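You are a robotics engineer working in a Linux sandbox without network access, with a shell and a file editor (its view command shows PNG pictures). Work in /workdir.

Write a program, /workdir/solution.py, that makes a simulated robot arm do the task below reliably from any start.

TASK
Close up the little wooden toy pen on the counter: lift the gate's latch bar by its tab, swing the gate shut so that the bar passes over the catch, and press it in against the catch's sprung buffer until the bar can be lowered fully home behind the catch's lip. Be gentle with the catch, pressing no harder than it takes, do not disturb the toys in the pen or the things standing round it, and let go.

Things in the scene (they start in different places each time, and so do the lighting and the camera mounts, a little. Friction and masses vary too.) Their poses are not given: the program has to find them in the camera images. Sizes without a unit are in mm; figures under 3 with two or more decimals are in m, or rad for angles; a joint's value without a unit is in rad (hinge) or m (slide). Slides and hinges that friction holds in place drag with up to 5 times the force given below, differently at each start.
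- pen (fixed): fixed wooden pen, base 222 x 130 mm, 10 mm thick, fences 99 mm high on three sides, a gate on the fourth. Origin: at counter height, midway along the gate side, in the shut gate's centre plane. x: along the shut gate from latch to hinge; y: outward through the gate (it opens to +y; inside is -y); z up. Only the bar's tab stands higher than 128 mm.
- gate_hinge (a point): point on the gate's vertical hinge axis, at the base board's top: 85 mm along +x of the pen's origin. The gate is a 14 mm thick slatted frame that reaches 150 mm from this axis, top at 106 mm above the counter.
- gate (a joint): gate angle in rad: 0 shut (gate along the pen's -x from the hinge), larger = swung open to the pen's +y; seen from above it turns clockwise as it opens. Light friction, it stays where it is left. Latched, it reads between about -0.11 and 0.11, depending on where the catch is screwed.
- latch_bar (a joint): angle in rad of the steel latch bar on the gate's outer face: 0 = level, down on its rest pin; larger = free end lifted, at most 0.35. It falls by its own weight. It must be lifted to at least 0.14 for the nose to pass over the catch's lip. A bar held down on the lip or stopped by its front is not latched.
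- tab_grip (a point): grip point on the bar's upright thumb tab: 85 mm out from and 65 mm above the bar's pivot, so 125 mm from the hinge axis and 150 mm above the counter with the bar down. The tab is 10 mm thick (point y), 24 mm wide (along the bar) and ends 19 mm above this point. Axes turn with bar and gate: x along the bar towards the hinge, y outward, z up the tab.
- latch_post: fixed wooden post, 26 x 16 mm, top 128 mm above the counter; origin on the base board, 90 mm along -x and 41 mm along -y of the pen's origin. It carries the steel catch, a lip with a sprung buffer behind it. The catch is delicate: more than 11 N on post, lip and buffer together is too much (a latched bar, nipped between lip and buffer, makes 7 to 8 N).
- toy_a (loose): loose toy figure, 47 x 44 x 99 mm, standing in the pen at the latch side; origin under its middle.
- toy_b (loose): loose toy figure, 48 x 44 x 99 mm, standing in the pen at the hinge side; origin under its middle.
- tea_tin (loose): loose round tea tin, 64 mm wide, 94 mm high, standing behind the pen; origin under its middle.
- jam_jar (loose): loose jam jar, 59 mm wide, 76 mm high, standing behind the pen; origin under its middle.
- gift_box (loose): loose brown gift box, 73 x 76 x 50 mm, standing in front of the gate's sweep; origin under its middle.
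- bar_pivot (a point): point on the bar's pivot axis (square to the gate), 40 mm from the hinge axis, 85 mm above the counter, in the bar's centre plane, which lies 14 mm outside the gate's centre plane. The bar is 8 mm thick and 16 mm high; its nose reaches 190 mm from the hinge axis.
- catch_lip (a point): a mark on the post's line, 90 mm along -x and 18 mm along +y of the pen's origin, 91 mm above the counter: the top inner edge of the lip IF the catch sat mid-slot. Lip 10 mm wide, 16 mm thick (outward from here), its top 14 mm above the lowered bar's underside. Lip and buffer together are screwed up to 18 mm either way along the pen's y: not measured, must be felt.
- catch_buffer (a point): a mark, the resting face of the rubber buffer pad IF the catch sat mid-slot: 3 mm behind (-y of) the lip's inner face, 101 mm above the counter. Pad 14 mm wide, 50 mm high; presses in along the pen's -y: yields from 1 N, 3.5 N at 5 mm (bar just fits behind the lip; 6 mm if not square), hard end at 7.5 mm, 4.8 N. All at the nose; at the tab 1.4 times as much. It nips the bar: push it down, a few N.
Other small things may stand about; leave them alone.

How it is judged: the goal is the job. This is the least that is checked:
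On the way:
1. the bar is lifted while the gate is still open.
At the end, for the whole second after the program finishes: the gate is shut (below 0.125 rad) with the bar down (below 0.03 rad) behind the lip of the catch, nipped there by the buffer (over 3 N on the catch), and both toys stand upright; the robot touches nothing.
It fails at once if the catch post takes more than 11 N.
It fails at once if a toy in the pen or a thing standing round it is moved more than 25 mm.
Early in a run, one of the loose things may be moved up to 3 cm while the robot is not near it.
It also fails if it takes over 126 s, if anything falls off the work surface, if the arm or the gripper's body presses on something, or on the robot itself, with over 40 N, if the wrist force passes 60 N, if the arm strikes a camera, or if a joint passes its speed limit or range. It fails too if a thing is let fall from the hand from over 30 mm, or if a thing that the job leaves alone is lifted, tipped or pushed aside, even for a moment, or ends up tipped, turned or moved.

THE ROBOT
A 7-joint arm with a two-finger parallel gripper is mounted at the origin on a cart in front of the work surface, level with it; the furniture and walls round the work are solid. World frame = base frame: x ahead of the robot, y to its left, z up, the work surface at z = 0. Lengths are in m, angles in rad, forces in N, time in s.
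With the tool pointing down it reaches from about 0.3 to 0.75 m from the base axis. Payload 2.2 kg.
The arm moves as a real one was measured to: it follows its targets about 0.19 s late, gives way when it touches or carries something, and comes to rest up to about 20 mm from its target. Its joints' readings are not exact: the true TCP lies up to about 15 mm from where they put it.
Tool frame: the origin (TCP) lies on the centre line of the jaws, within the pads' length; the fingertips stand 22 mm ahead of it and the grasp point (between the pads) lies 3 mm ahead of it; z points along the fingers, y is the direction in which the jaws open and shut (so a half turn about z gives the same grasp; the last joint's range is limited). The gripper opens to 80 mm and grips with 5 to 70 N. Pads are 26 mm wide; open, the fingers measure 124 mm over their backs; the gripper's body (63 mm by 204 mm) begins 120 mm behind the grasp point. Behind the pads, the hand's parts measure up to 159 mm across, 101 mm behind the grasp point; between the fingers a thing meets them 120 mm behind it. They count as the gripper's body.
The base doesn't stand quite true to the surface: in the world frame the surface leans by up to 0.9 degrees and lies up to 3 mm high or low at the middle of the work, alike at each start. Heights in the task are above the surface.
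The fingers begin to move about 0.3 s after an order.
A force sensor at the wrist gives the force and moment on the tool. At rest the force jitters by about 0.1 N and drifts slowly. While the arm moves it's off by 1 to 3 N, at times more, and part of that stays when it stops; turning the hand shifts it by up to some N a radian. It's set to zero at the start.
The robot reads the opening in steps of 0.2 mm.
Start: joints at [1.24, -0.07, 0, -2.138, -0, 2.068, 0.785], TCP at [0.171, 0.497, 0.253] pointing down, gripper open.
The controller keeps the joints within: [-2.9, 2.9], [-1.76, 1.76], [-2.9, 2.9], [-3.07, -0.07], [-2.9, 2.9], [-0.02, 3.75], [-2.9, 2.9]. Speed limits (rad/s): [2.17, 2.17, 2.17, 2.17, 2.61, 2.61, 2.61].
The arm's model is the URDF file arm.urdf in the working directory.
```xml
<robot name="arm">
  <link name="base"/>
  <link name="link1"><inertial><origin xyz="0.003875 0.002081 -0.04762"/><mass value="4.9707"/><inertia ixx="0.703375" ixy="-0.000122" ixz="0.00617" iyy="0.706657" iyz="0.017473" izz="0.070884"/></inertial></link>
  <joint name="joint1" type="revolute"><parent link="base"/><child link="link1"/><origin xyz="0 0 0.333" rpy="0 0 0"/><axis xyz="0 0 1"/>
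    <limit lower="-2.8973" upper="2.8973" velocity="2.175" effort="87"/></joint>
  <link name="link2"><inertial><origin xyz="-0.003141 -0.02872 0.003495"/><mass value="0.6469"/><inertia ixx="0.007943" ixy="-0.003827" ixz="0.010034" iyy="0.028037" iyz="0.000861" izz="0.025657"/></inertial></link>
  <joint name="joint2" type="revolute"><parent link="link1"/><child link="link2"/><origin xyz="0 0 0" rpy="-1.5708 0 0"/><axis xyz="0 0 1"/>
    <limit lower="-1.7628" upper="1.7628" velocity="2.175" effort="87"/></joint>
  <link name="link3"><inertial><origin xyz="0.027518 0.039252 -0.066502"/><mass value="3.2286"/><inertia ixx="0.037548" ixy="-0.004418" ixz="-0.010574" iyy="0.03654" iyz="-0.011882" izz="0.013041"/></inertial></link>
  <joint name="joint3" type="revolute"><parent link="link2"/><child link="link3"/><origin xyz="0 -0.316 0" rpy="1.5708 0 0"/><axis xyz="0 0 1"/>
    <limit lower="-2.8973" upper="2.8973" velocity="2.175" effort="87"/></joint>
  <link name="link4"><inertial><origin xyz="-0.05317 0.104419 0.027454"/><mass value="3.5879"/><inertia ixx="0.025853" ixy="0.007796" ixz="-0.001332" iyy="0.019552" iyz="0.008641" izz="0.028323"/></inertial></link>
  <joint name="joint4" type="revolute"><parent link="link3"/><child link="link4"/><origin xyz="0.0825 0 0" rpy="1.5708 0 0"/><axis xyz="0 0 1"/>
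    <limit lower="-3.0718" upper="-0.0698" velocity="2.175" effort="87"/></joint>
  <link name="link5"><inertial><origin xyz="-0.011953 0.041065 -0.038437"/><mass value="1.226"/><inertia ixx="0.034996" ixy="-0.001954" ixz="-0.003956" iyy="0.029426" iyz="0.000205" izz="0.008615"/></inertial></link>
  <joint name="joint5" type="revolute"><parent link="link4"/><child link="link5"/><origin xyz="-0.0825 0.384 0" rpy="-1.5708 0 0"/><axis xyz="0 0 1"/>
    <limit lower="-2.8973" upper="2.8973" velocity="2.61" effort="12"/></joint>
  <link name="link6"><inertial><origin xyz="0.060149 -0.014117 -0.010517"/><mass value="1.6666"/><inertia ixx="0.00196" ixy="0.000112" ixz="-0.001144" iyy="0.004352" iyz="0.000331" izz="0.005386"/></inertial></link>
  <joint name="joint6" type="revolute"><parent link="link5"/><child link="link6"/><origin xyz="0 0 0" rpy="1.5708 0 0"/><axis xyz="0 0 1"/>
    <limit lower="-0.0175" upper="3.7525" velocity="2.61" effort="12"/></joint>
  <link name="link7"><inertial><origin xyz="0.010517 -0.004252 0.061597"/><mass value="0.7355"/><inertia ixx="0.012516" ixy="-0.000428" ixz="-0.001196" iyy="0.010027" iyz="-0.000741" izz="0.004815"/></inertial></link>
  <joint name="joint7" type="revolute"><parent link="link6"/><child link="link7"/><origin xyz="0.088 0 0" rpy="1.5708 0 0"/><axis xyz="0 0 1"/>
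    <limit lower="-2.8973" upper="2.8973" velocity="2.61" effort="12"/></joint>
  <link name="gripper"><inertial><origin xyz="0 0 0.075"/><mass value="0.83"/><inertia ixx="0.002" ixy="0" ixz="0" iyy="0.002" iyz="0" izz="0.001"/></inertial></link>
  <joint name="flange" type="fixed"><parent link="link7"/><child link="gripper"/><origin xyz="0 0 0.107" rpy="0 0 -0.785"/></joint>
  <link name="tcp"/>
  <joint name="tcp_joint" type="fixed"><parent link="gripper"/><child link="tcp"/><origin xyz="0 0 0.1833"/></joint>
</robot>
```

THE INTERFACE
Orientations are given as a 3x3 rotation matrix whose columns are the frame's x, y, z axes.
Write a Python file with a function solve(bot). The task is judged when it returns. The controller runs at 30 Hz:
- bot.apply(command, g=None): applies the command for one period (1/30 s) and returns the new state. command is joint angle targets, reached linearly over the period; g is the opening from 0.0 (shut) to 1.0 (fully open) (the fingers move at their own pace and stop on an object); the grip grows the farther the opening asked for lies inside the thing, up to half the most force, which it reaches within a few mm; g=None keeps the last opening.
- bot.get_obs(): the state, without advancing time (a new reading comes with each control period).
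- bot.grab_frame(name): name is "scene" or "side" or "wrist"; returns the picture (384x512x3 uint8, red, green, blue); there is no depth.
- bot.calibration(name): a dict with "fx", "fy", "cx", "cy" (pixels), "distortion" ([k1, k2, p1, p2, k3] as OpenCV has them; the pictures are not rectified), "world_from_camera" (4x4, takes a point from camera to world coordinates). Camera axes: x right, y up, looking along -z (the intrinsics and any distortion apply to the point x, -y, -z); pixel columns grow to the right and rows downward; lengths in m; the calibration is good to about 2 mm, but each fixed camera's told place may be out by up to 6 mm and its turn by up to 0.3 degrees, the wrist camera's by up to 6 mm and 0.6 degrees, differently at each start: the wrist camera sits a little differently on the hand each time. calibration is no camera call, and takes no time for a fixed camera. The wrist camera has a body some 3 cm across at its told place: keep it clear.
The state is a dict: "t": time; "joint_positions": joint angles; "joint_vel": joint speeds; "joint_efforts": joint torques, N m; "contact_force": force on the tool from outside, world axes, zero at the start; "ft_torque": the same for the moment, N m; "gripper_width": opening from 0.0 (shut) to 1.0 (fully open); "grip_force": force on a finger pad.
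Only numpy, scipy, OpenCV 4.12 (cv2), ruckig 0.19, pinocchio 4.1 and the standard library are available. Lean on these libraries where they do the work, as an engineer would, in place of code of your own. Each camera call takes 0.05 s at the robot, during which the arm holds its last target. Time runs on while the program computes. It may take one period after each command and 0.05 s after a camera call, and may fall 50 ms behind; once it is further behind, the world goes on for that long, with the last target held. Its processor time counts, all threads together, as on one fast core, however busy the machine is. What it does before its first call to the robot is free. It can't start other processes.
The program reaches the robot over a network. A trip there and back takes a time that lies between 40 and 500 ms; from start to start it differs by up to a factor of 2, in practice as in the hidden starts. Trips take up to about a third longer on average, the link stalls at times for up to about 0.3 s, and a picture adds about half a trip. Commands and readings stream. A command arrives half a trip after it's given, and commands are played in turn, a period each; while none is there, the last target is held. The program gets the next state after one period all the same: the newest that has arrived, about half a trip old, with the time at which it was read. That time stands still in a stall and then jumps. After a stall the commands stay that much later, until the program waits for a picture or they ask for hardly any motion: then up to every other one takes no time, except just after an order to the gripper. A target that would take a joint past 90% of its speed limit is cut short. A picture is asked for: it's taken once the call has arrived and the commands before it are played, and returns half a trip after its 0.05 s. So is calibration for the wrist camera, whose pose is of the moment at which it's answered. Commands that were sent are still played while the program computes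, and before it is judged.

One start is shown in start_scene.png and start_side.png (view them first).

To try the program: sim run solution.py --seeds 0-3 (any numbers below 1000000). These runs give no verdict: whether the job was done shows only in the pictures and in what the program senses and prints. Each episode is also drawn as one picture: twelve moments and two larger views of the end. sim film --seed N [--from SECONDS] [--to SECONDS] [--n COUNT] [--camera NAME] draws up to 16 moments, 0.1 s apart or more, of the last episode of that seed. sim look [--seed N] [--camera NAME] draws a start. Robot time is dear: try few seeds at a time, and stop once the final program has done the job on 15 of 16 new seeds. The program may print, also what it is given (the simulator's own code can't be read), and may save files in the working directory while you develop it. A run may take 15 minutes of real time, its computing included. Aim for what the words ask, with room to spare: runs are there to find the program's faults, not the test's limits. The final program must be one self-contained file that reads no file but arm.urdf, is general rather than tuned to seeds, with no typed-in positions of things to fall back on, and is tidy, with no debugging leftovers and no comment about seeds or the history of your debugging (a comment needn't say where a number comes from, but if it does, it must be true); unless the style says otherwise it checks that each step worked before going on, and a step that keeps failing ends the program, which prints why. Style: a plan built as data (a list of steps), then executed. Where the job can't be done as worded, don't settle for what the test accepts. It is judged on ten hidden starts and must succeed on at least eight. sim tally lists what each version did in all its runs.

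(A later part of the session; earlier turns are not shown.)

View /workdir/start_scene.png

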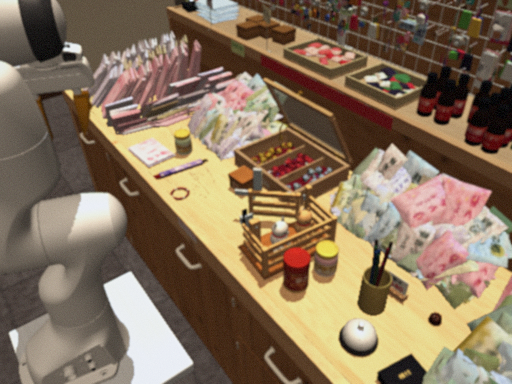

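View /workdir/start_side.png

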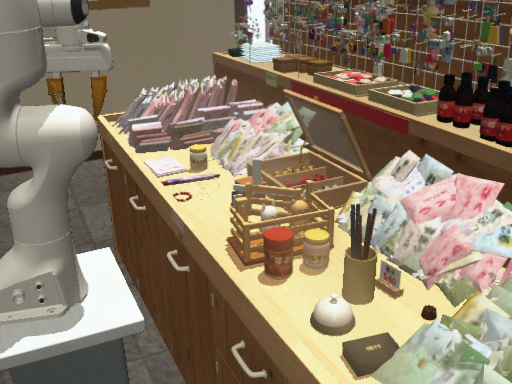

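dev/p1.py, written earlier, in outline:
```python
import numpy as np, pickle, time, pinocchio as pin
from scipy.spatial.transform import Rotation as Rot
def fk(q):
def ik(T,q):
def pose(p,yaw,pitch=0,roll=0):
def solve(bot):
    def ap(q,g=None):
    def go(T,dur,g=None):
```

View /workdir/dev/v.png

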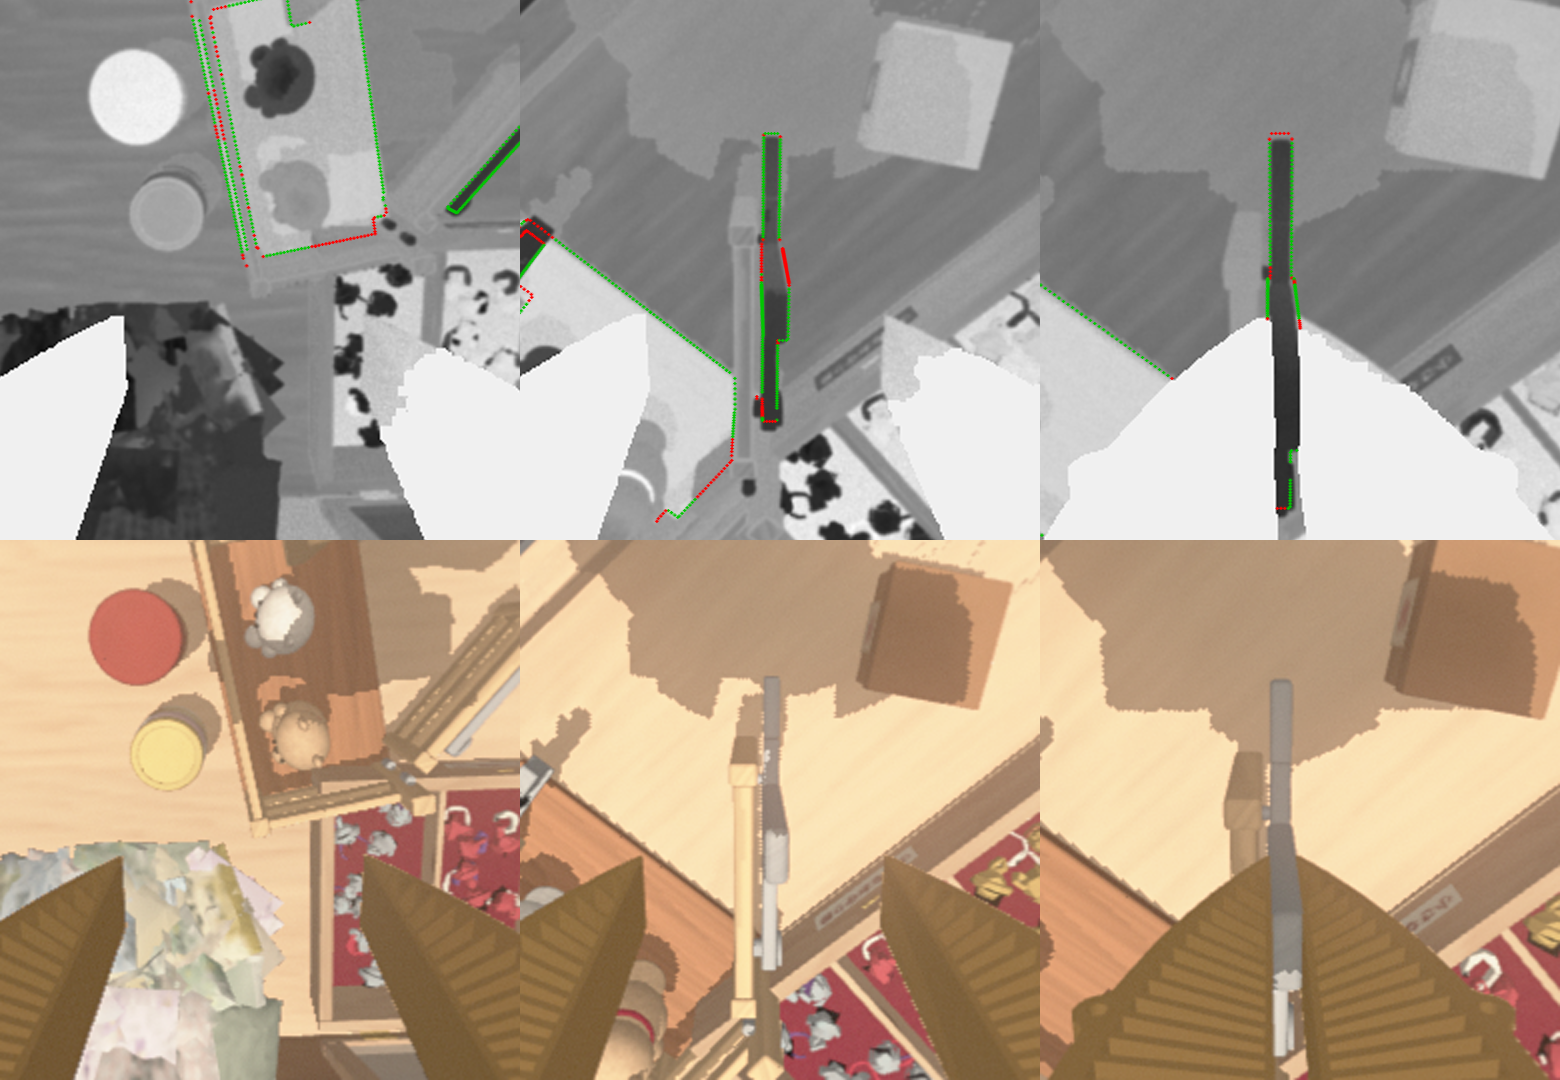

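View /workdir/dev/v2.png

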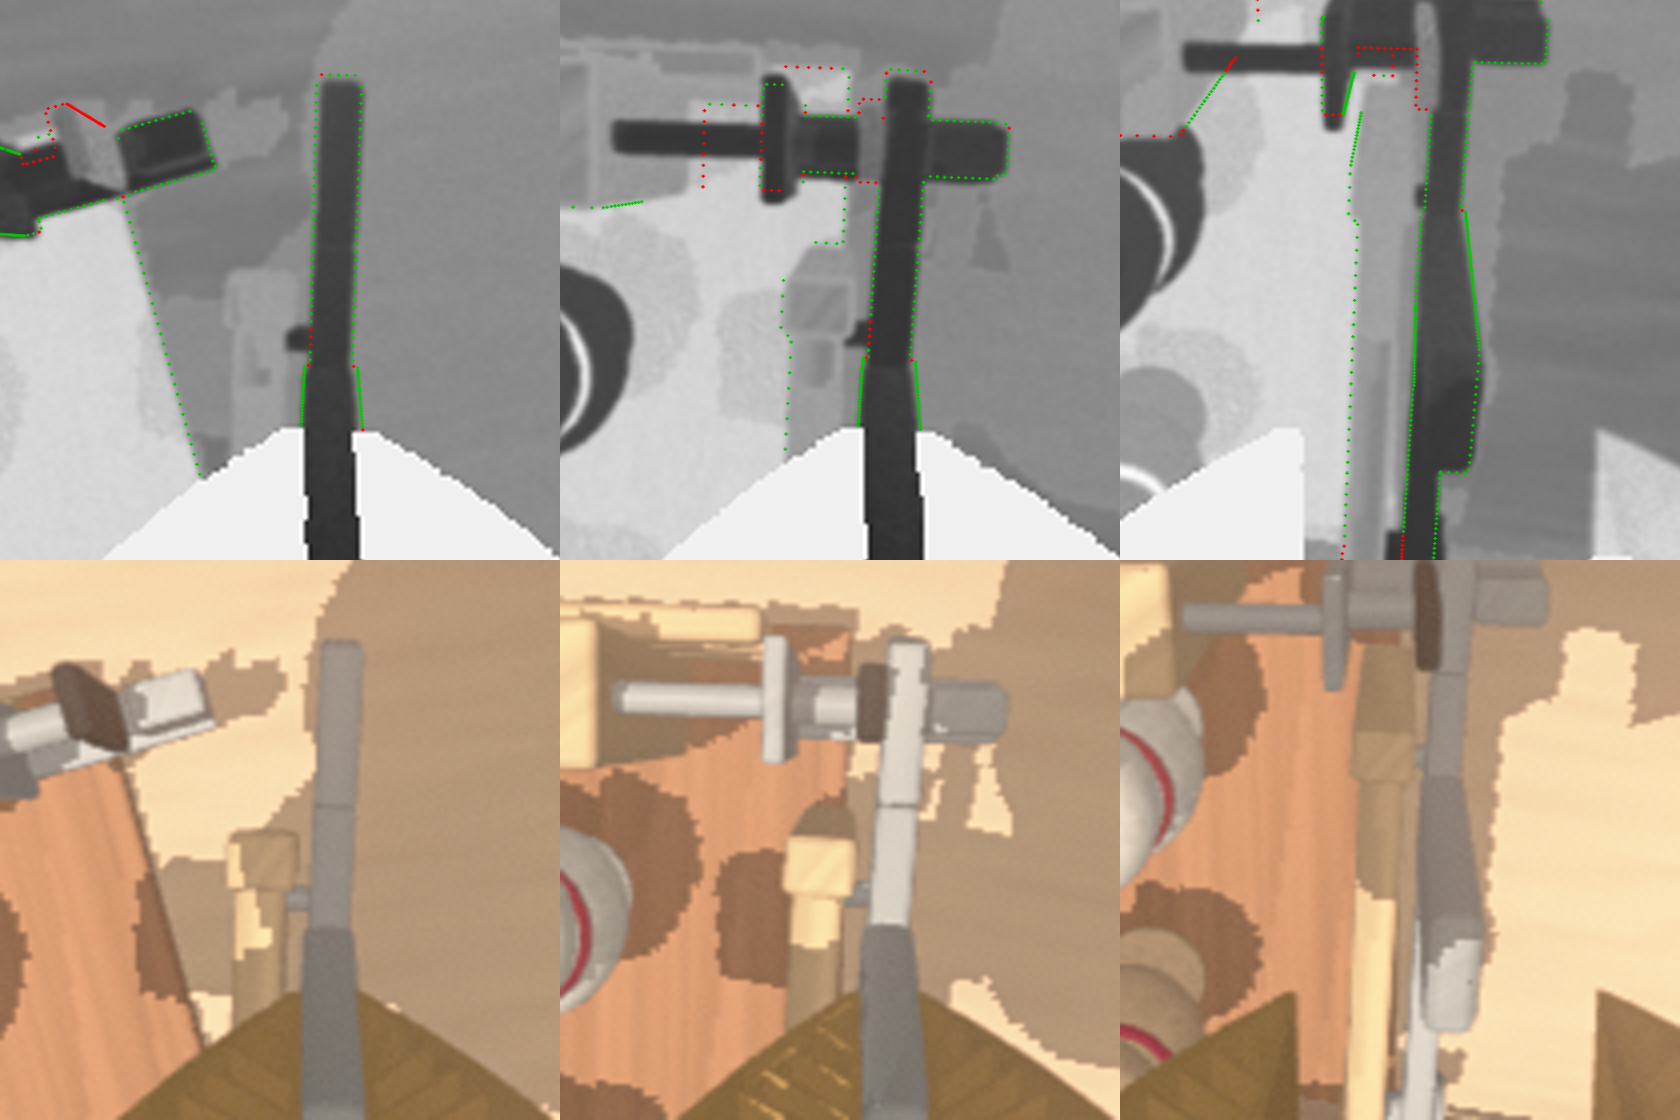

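```bash
cd /workdir; cat > dev/a6.py <<'E'
import sys,pickle;sys.path[:0]=['dev','.']
import numpy as np,solution as S
from p1 import fk
np.set_printoptions(precision=2,suppress=True,linewidth=200)
d=pickle.load(open('dev/s1_a.pkl','rb'));L=[l for l in d['log']]
t=np.array([l[1]['t'] for l in L]);F=np.array([l[1]['contact_force'] for l in L]);M=np.array([l[1]['ft_torque'] for l in L])
from scipy.ndimage import uniform_filter1d as u
F=u(F,7,axis=0);M=u(M,7,axis=0);T=np.array([fk(l[1]['joint_positions']) for l in L])
# free-space model: bias fixed in tool + constant
free=np.array([l[2] is None for l in L])&((t<20)|(t>73.5))&np.array([np.abs(l[1]['joint_vel']).max()<.05 for l in L])
for X in (F,M):
    A=np.concatenate([T[free,:3,:3],np.tile(np.eye(3),(free.sum(),1,1))],2).reshape(-1,6);x=np.linalg.lstsq(A,X[free].ravel(),rcond=1e-2)[0];print(x,np.std(A@x-X[free].ravel()))
i0=np.searchsorted(t,19.5)
for i in range(0,len(L),25):
    h=L[i][2]
    if h is None: continue
    p=S.Pen(h[0],h[1],h[2],h[3]);B=p.bodies();r=[]
    for z in (0,-.09,-.1833):
        s=S.carry(T[i],np.array([0,0,z]));f=F[i]-F[i0];m=M[i]-M[i0]
        r+=[-B['gate'][:3,2]@(m+np.cross(s-B['gate'][:3,3],f))/.175,B['bar'][:3,1]@(m+np.cross(s-B['bar'][:3,3],f))/.135]
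    rel=np.linalg.inv(B['bar'])@T[i]@np.linalg.inv(S.POINTING_DOWN)
    print('%.1f g %.3f b %.3f sq %.1f'%(t[i],h[1],h[2],h[6]*1e3),np.array(r[0::2]),np.array(r[1::2]),S.pin.log3(rel[:3,:3]),rel[:3,3]*1e3, 'tilt %.2f'%np.arccos(-T[i][2,2]))
E
python dev/a6.py
```

```text
[-1.71  2.42 -2.06 -1.67  2.42 -2.01] 0.12823298828852842
[-0.04  0.    0.21 -0.07 -0.04  0.16] 0.04762348136083728
22.2 g 0.878 b 0.002 sq -201.7 [-0.73 -0.74 -0.74] [0.79 0.61 0.43] [ 0.   -0.01 -0.01] [-81.56   0.1   62.35] tilt 0.02
23.1 g 0.884 b 0.096 sq -204.7 [-0.62 -0.61 -0.59] [-0.51 -1.07 -1.64] [-0.01 -0.01 -0.03] [-80.62  -0.03  62.26] tilt 0.07
24.4 g 0.876 b 0.209 sq -201.0 [-1.21 -1.04 -0.87] [-0.84 -1.53 -2.25] [-0.01  0.03 -0.04] [-77.18  -0.12  64.85] tilt 0.22
25.2 g 0.876 b 0.256 sq -201.1 [-0.24 -0.13 -0.01] [-1.8  -2.3  -2.82] [-0.01 -0.02 -0.03] [-80.15  -0.1   61.14] tilt 0.22
26.0 g 0.785 b 0.253 sq -165.8 [-0.31  0.1   0.52] [ 2.13  0.4  -1.4 ] [-0.02 -0.01  0.02] [-80.42  -0.69  61.33] tilt 0.23
26.8 g 0.616 b 0.244 sq -115.1 [-0.19  0.18  0.57] [ 5.35  2.   -1.48] [-0.02 -0.    0.01] [-80.91   0.01  61.76] tilt 0.23
27.7 g 0.430 b 0.229 sq -71.8 [0.79 0.93 1.09] [ 8.14  3.96 -0.38] [-0.02  0.01  0.01] [-81.81  -0.68  62.22] tilt 0.22
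29.6 g 0.280 b 0.219 sq -42.5 [1.41 1.42 1.43] [ 9.04  4.52 -0.17] [-0.02  0.01  0.  ] [-82.2    0.11  62.76] tilt 0.22
30.4 g 0.267 b 0.219 sq -38.1 [1.73 1.67 1.61] [9.72 5.15 0.41] [-0.02  0.01  0.02] [-81.66  -0.04  62.32] tilt 0.22
31.2 g 0.188 b 0.219 sq -23.9 [1.77 1.65 1.54] [10.61  5.47  0.15] [-0.02  0.01  0.02] [-81.89  -0.24  62.5 ] tilt 0.22
32.1 g 0.113 b 0.220 sq -10.9 [2.02 1.83 1.64] [11.09  5.69  0.09] [-0.02  0.01  0.02] [-82.07  -0.11  62.62] tilt 0.22
32.9 g 0.080 b 0.220 sq -5.2 [2.14 1.91 1.68] [11.49  5.9   0.1 ] [-0.02  0.01  0.01] [-82.14   0.1   62.64] tilt 0.22
33.7 g 0.068 b 0.220 sq -3.2 [2.21 1.98 1.74] [11.47  5.91  0.14] [-0.02  0.02  0.01] [-82.14   0.05  62.72] tilt 0.22
34.6 g 0.055 b 0.220 sq -1.1 [2.19 1.96 1.72] [11.68  6.09  0.29] [-0.02  0.02  0.01] [-82.19   0.09  62.72] tilt 0.22
35.4 g 0.049 b 0.220 sq -0.0 [3.09 2.8  2.51] [11.31  5.79  0.06] [-0.02  0.02  0.02] [-82.19   0.14  62.75] tilt 0.22
36.2 g 0.047 b 0.221 sq 0.4 [3.83 3.5  3.15] [10.98  5.36 -0.46] [-0.02  0.02  0.02] [-82.22   0.09  62.72] tilt 0.22
37.1 g 0.041 b 0.221 sq 1.5 [4.33 3.98 3.61] [10.91  5.37 -0.36] [-0.02  0.01  0.02] [-82.21   0.15  62.76] tilt 0.22
38.3 g 0.036 b 0.221 sq 2.2 [5.31 4.88 4.44] [10.58  5.33 -0.1 ] [-0.02  0.01  0.04] [-82.25  -0.24  62.8 ] tilt 0.22
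39.8 g 0.038 b 0.220 sq 2.6 [5.44 5.01 4.56] [ 6.46  2.58 -1.44] [-0.02  0.01  0.03] [-81.68   0.09  62.36] tilt 0.22
40.6 g 0.035 b 0.204 sq 3.1 [5.87 5.41 4.93] [ 7.03  3.47 -0.22] [-0.02  0.01  0.03] [-81.85   0.14  62.3 ] tilt 0.20
41.5 g 0.033 b 0.171 sq 3.5 [6.56 6.04 5.51] [8.43 4.5  0.43] [-0.02  0.01  0.03] [-81.94   0.06  62.42] tilt 0.17
43.4 g 0.036 b 0.144 sq 4.0 [6.75 6.27 5.77] [8.39 4.71 0.89] [-0.02  0.01  0.03] [-81.59   0.08  62.32] tilt 0.14
44.2 g 0.036 b 0.144 sq 4.0 [6.7  6.23 5.75] [8.32 4.67 0.9 ] [-0.02  0.01  0.03] [-81.59   0.05  62.31] tilt 0.14
45.1 g 0.036 b 0.143 sq 4.0 [6.54 6.12 5.68] [8.05 4.41 0.63] [-0.02  0.01  0.04] [-81.59   0.05  62.31] tilt 0.14
45.9 g 0.035 b 0.143 sq 4.2 [6.5  6.1  5.69] [7.97 4.36 0.61] [-0.02  0.01  0.04] [-81.62   0.08  62.29] tilt 0.14
46.8 g 0.033 b 0.144 sq 4.5 [6.72 6.32 5.91] [7.87 4.18 0.35] [-0.02  0.01  0.04] [-81.64   0.11  62.28] tilt 0.14
47.6 g 0.031 b 0.143 sq 4.8 [6.9  6.5  6.09] [7.77 4.06 0.21] [-0.02  0.01  0.05] [-81.65   0.09  62.3 ] tilt 0.14
48.4 g 0.029 b 0.143 sq 5.1 [7.25 6.83 6.41] [7.93 4.32 0.57] [-0.02  0.01  0.05] [-81.61   0.05  62.32] tilt 0.14
49.2 g 0.027 b 0.143 sq 5.6 [7.49 7.06 6.63] [7.88 4.21 0.41] [-0.02  0.01  0.05] [-81.64   0.03  62.31] tilt 0.14
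51.1 g 0.025 b 0.143 sq 6.4 [7.74 7.3  6.84] [7.86 4.11 0.22] [-0.02  0.01  0.06] [-81.61   0.1   62.27] tilt 0.14
51.9 g 0.025 b 0.136 sq 6.4 [7.78 7.34 6.88] [8.95 5.2  1.3 ] [-0.02  0.    0.06] [-81.71   0.06  62.26] tilt 0.13
52.8 g 0.023 b 0.120 sq 6.6 [8.01 7.59 7.14] [9.43 5.57 1.56] [-0.02  0.    0.06] [-81.75   0.1   62.3 ] tilt 0.11
53.6 g 0.022 b 0.104 sq 6.8 [8.27 7.87 7.45] [10.02  6.06  1.96] [-0.02  0.    0.06] [-81.8    0.13  62.36] tilt 0.10
54.5 g 0.022 b 0.089 sq 6.8 [9.32 8.92 8.5 ] [10.83  6.81  2.63] [-0.02  0.    0.06] [-81.85   0.1   62.38] tilt 0.08
55.3 g 0.023 b 0.073 sq 6.6 [9.49 9.14 8.78] [11.39  7.38  3.22] [-0.02  0.    0.06] [-81.9    0.15  62.43] tilt 0.06
56.5 g 0.024 b 0.060 sq 6.5 [9.2  8.96 8.71] [11.93  7.86  3.65] [-0.02 -0.01  0.07] [-82.63   0.22  61.64] tilt 0.04
58.0 g 0.023 b 0.048 sq 7.2 [9.22 8.97 8.72] [12.39  8.18  3.82] [-0.02 -0.    0.07] [-81.6    0.08  62.29] tilt 0.04
58.8 g 0.025 b 0.024 sq 7.0 [9.16 9.02 8.87] [13.23  8.97  4.56] [-0.02 -0.    0.07] [-81.73   0.11  62.28] tilt 0.01
59.6 g 0.026 b 0.000 sq 6.7 [9.3  9.26 9.22] [14.09  9.69  5.13] [-0.01 -0.    0.07] [-81.79   0.1   62.34] tilt 0.01
60.4 g 0.028 b -0.017 sq 6.4 [8.88 8.95 9.03] [15.27 10.76  6.07] [-0.01 -0.01  0.07] [-81.83   0.11  62.46] tilt 0.04
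61.3 g 0.029 b -0.019 sq 6.2 [8.89 9.11 9.34] [17.27 13.14  8.85] [-0.01 -0.04  0.08] [-81.96   0.15  62.59] tilt 0.07
62.1 g 0.031 b -0.019 sq 6.0 [8.46 8.8  9.17] [18.59 14.76 10.79] [-0.01 -0.06  0.08] [-82.06   0.17  62.63] tilt 0.09
63.0 g 0.032 b -0.020 sq 5.7 [8.05 8.56 9.08] [19.24 15.59 11.82] [-0.01 -0.09  0.08] [-82.07   0.23  62.71] tilt 0.12
64.2 g 0.034 b -0.021 sq 5.5 [7.95 8.72 9.52] [20.09 16.57 12.91] [-0.   -0.14  0.09] [-82.19   0.27  62.65] tilt 0.17
65.7 g 0.029 b -0.020 sq 6.7 [7.75 8.56 9.4 ] [19.84 16.45 12.94] [-0.   -0.15  0.08] [-81.61   0.03  62.3 ] tilt 0.17
66.5 g 0.029 b -0.020 sq 6.8 [7.55 8.32 9.13] [19.7  16.36 12.89] [-0.   -0.15  0.08] [-81.59   0.1   62.31] tilt 0.17
67.4 g 0.029 b -0.019 sq 6.7 [7.09 7.72 8.37] [10.45  8.33  6.13] [-0.   -0.14  0.08] [-81.67   0.07  62.34] tilt 0.16
68.2 g 0.029 b -0.019 sq 6.8 [6.64 7.21 7.81] [10.02  7.65  5.19] [-0.   -0.13  0.08] [-81.66   0.12  62.3 ] tilt 0.16
69.0 g 0.029 b -0.019 sq 6.7 [5.96 6.51 7.08] [9.97 7.53 5.  ] [-0.   -0.13  0.07] [-81.64   0.07  62.34] tilt 0.16
69.8 g 0.029 b -0.019 sq 6.7 [5.26 5.77 6.29] [10.09  7.62  5.05] [ 0.   -0.13  0.06] [-81.67   0.14  62.34] tilt 0.16
71.7 g 0.032 b -0.019 sq 6.3 [4.47 4.92 5.39] [10.2   7.89  5.49] [ 0.   -0.14  0.05] [-81.6    0.07  62.3 ] tilt 0.16
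72.6 g 0.032 b -0.019 sq 6.3 [1.85 2.02 2.21] [ 1.03 -0.18 -1.43] [-0.   -0.12  0.05] [-84.44  -1.01  51.84] tilt 0.14
```

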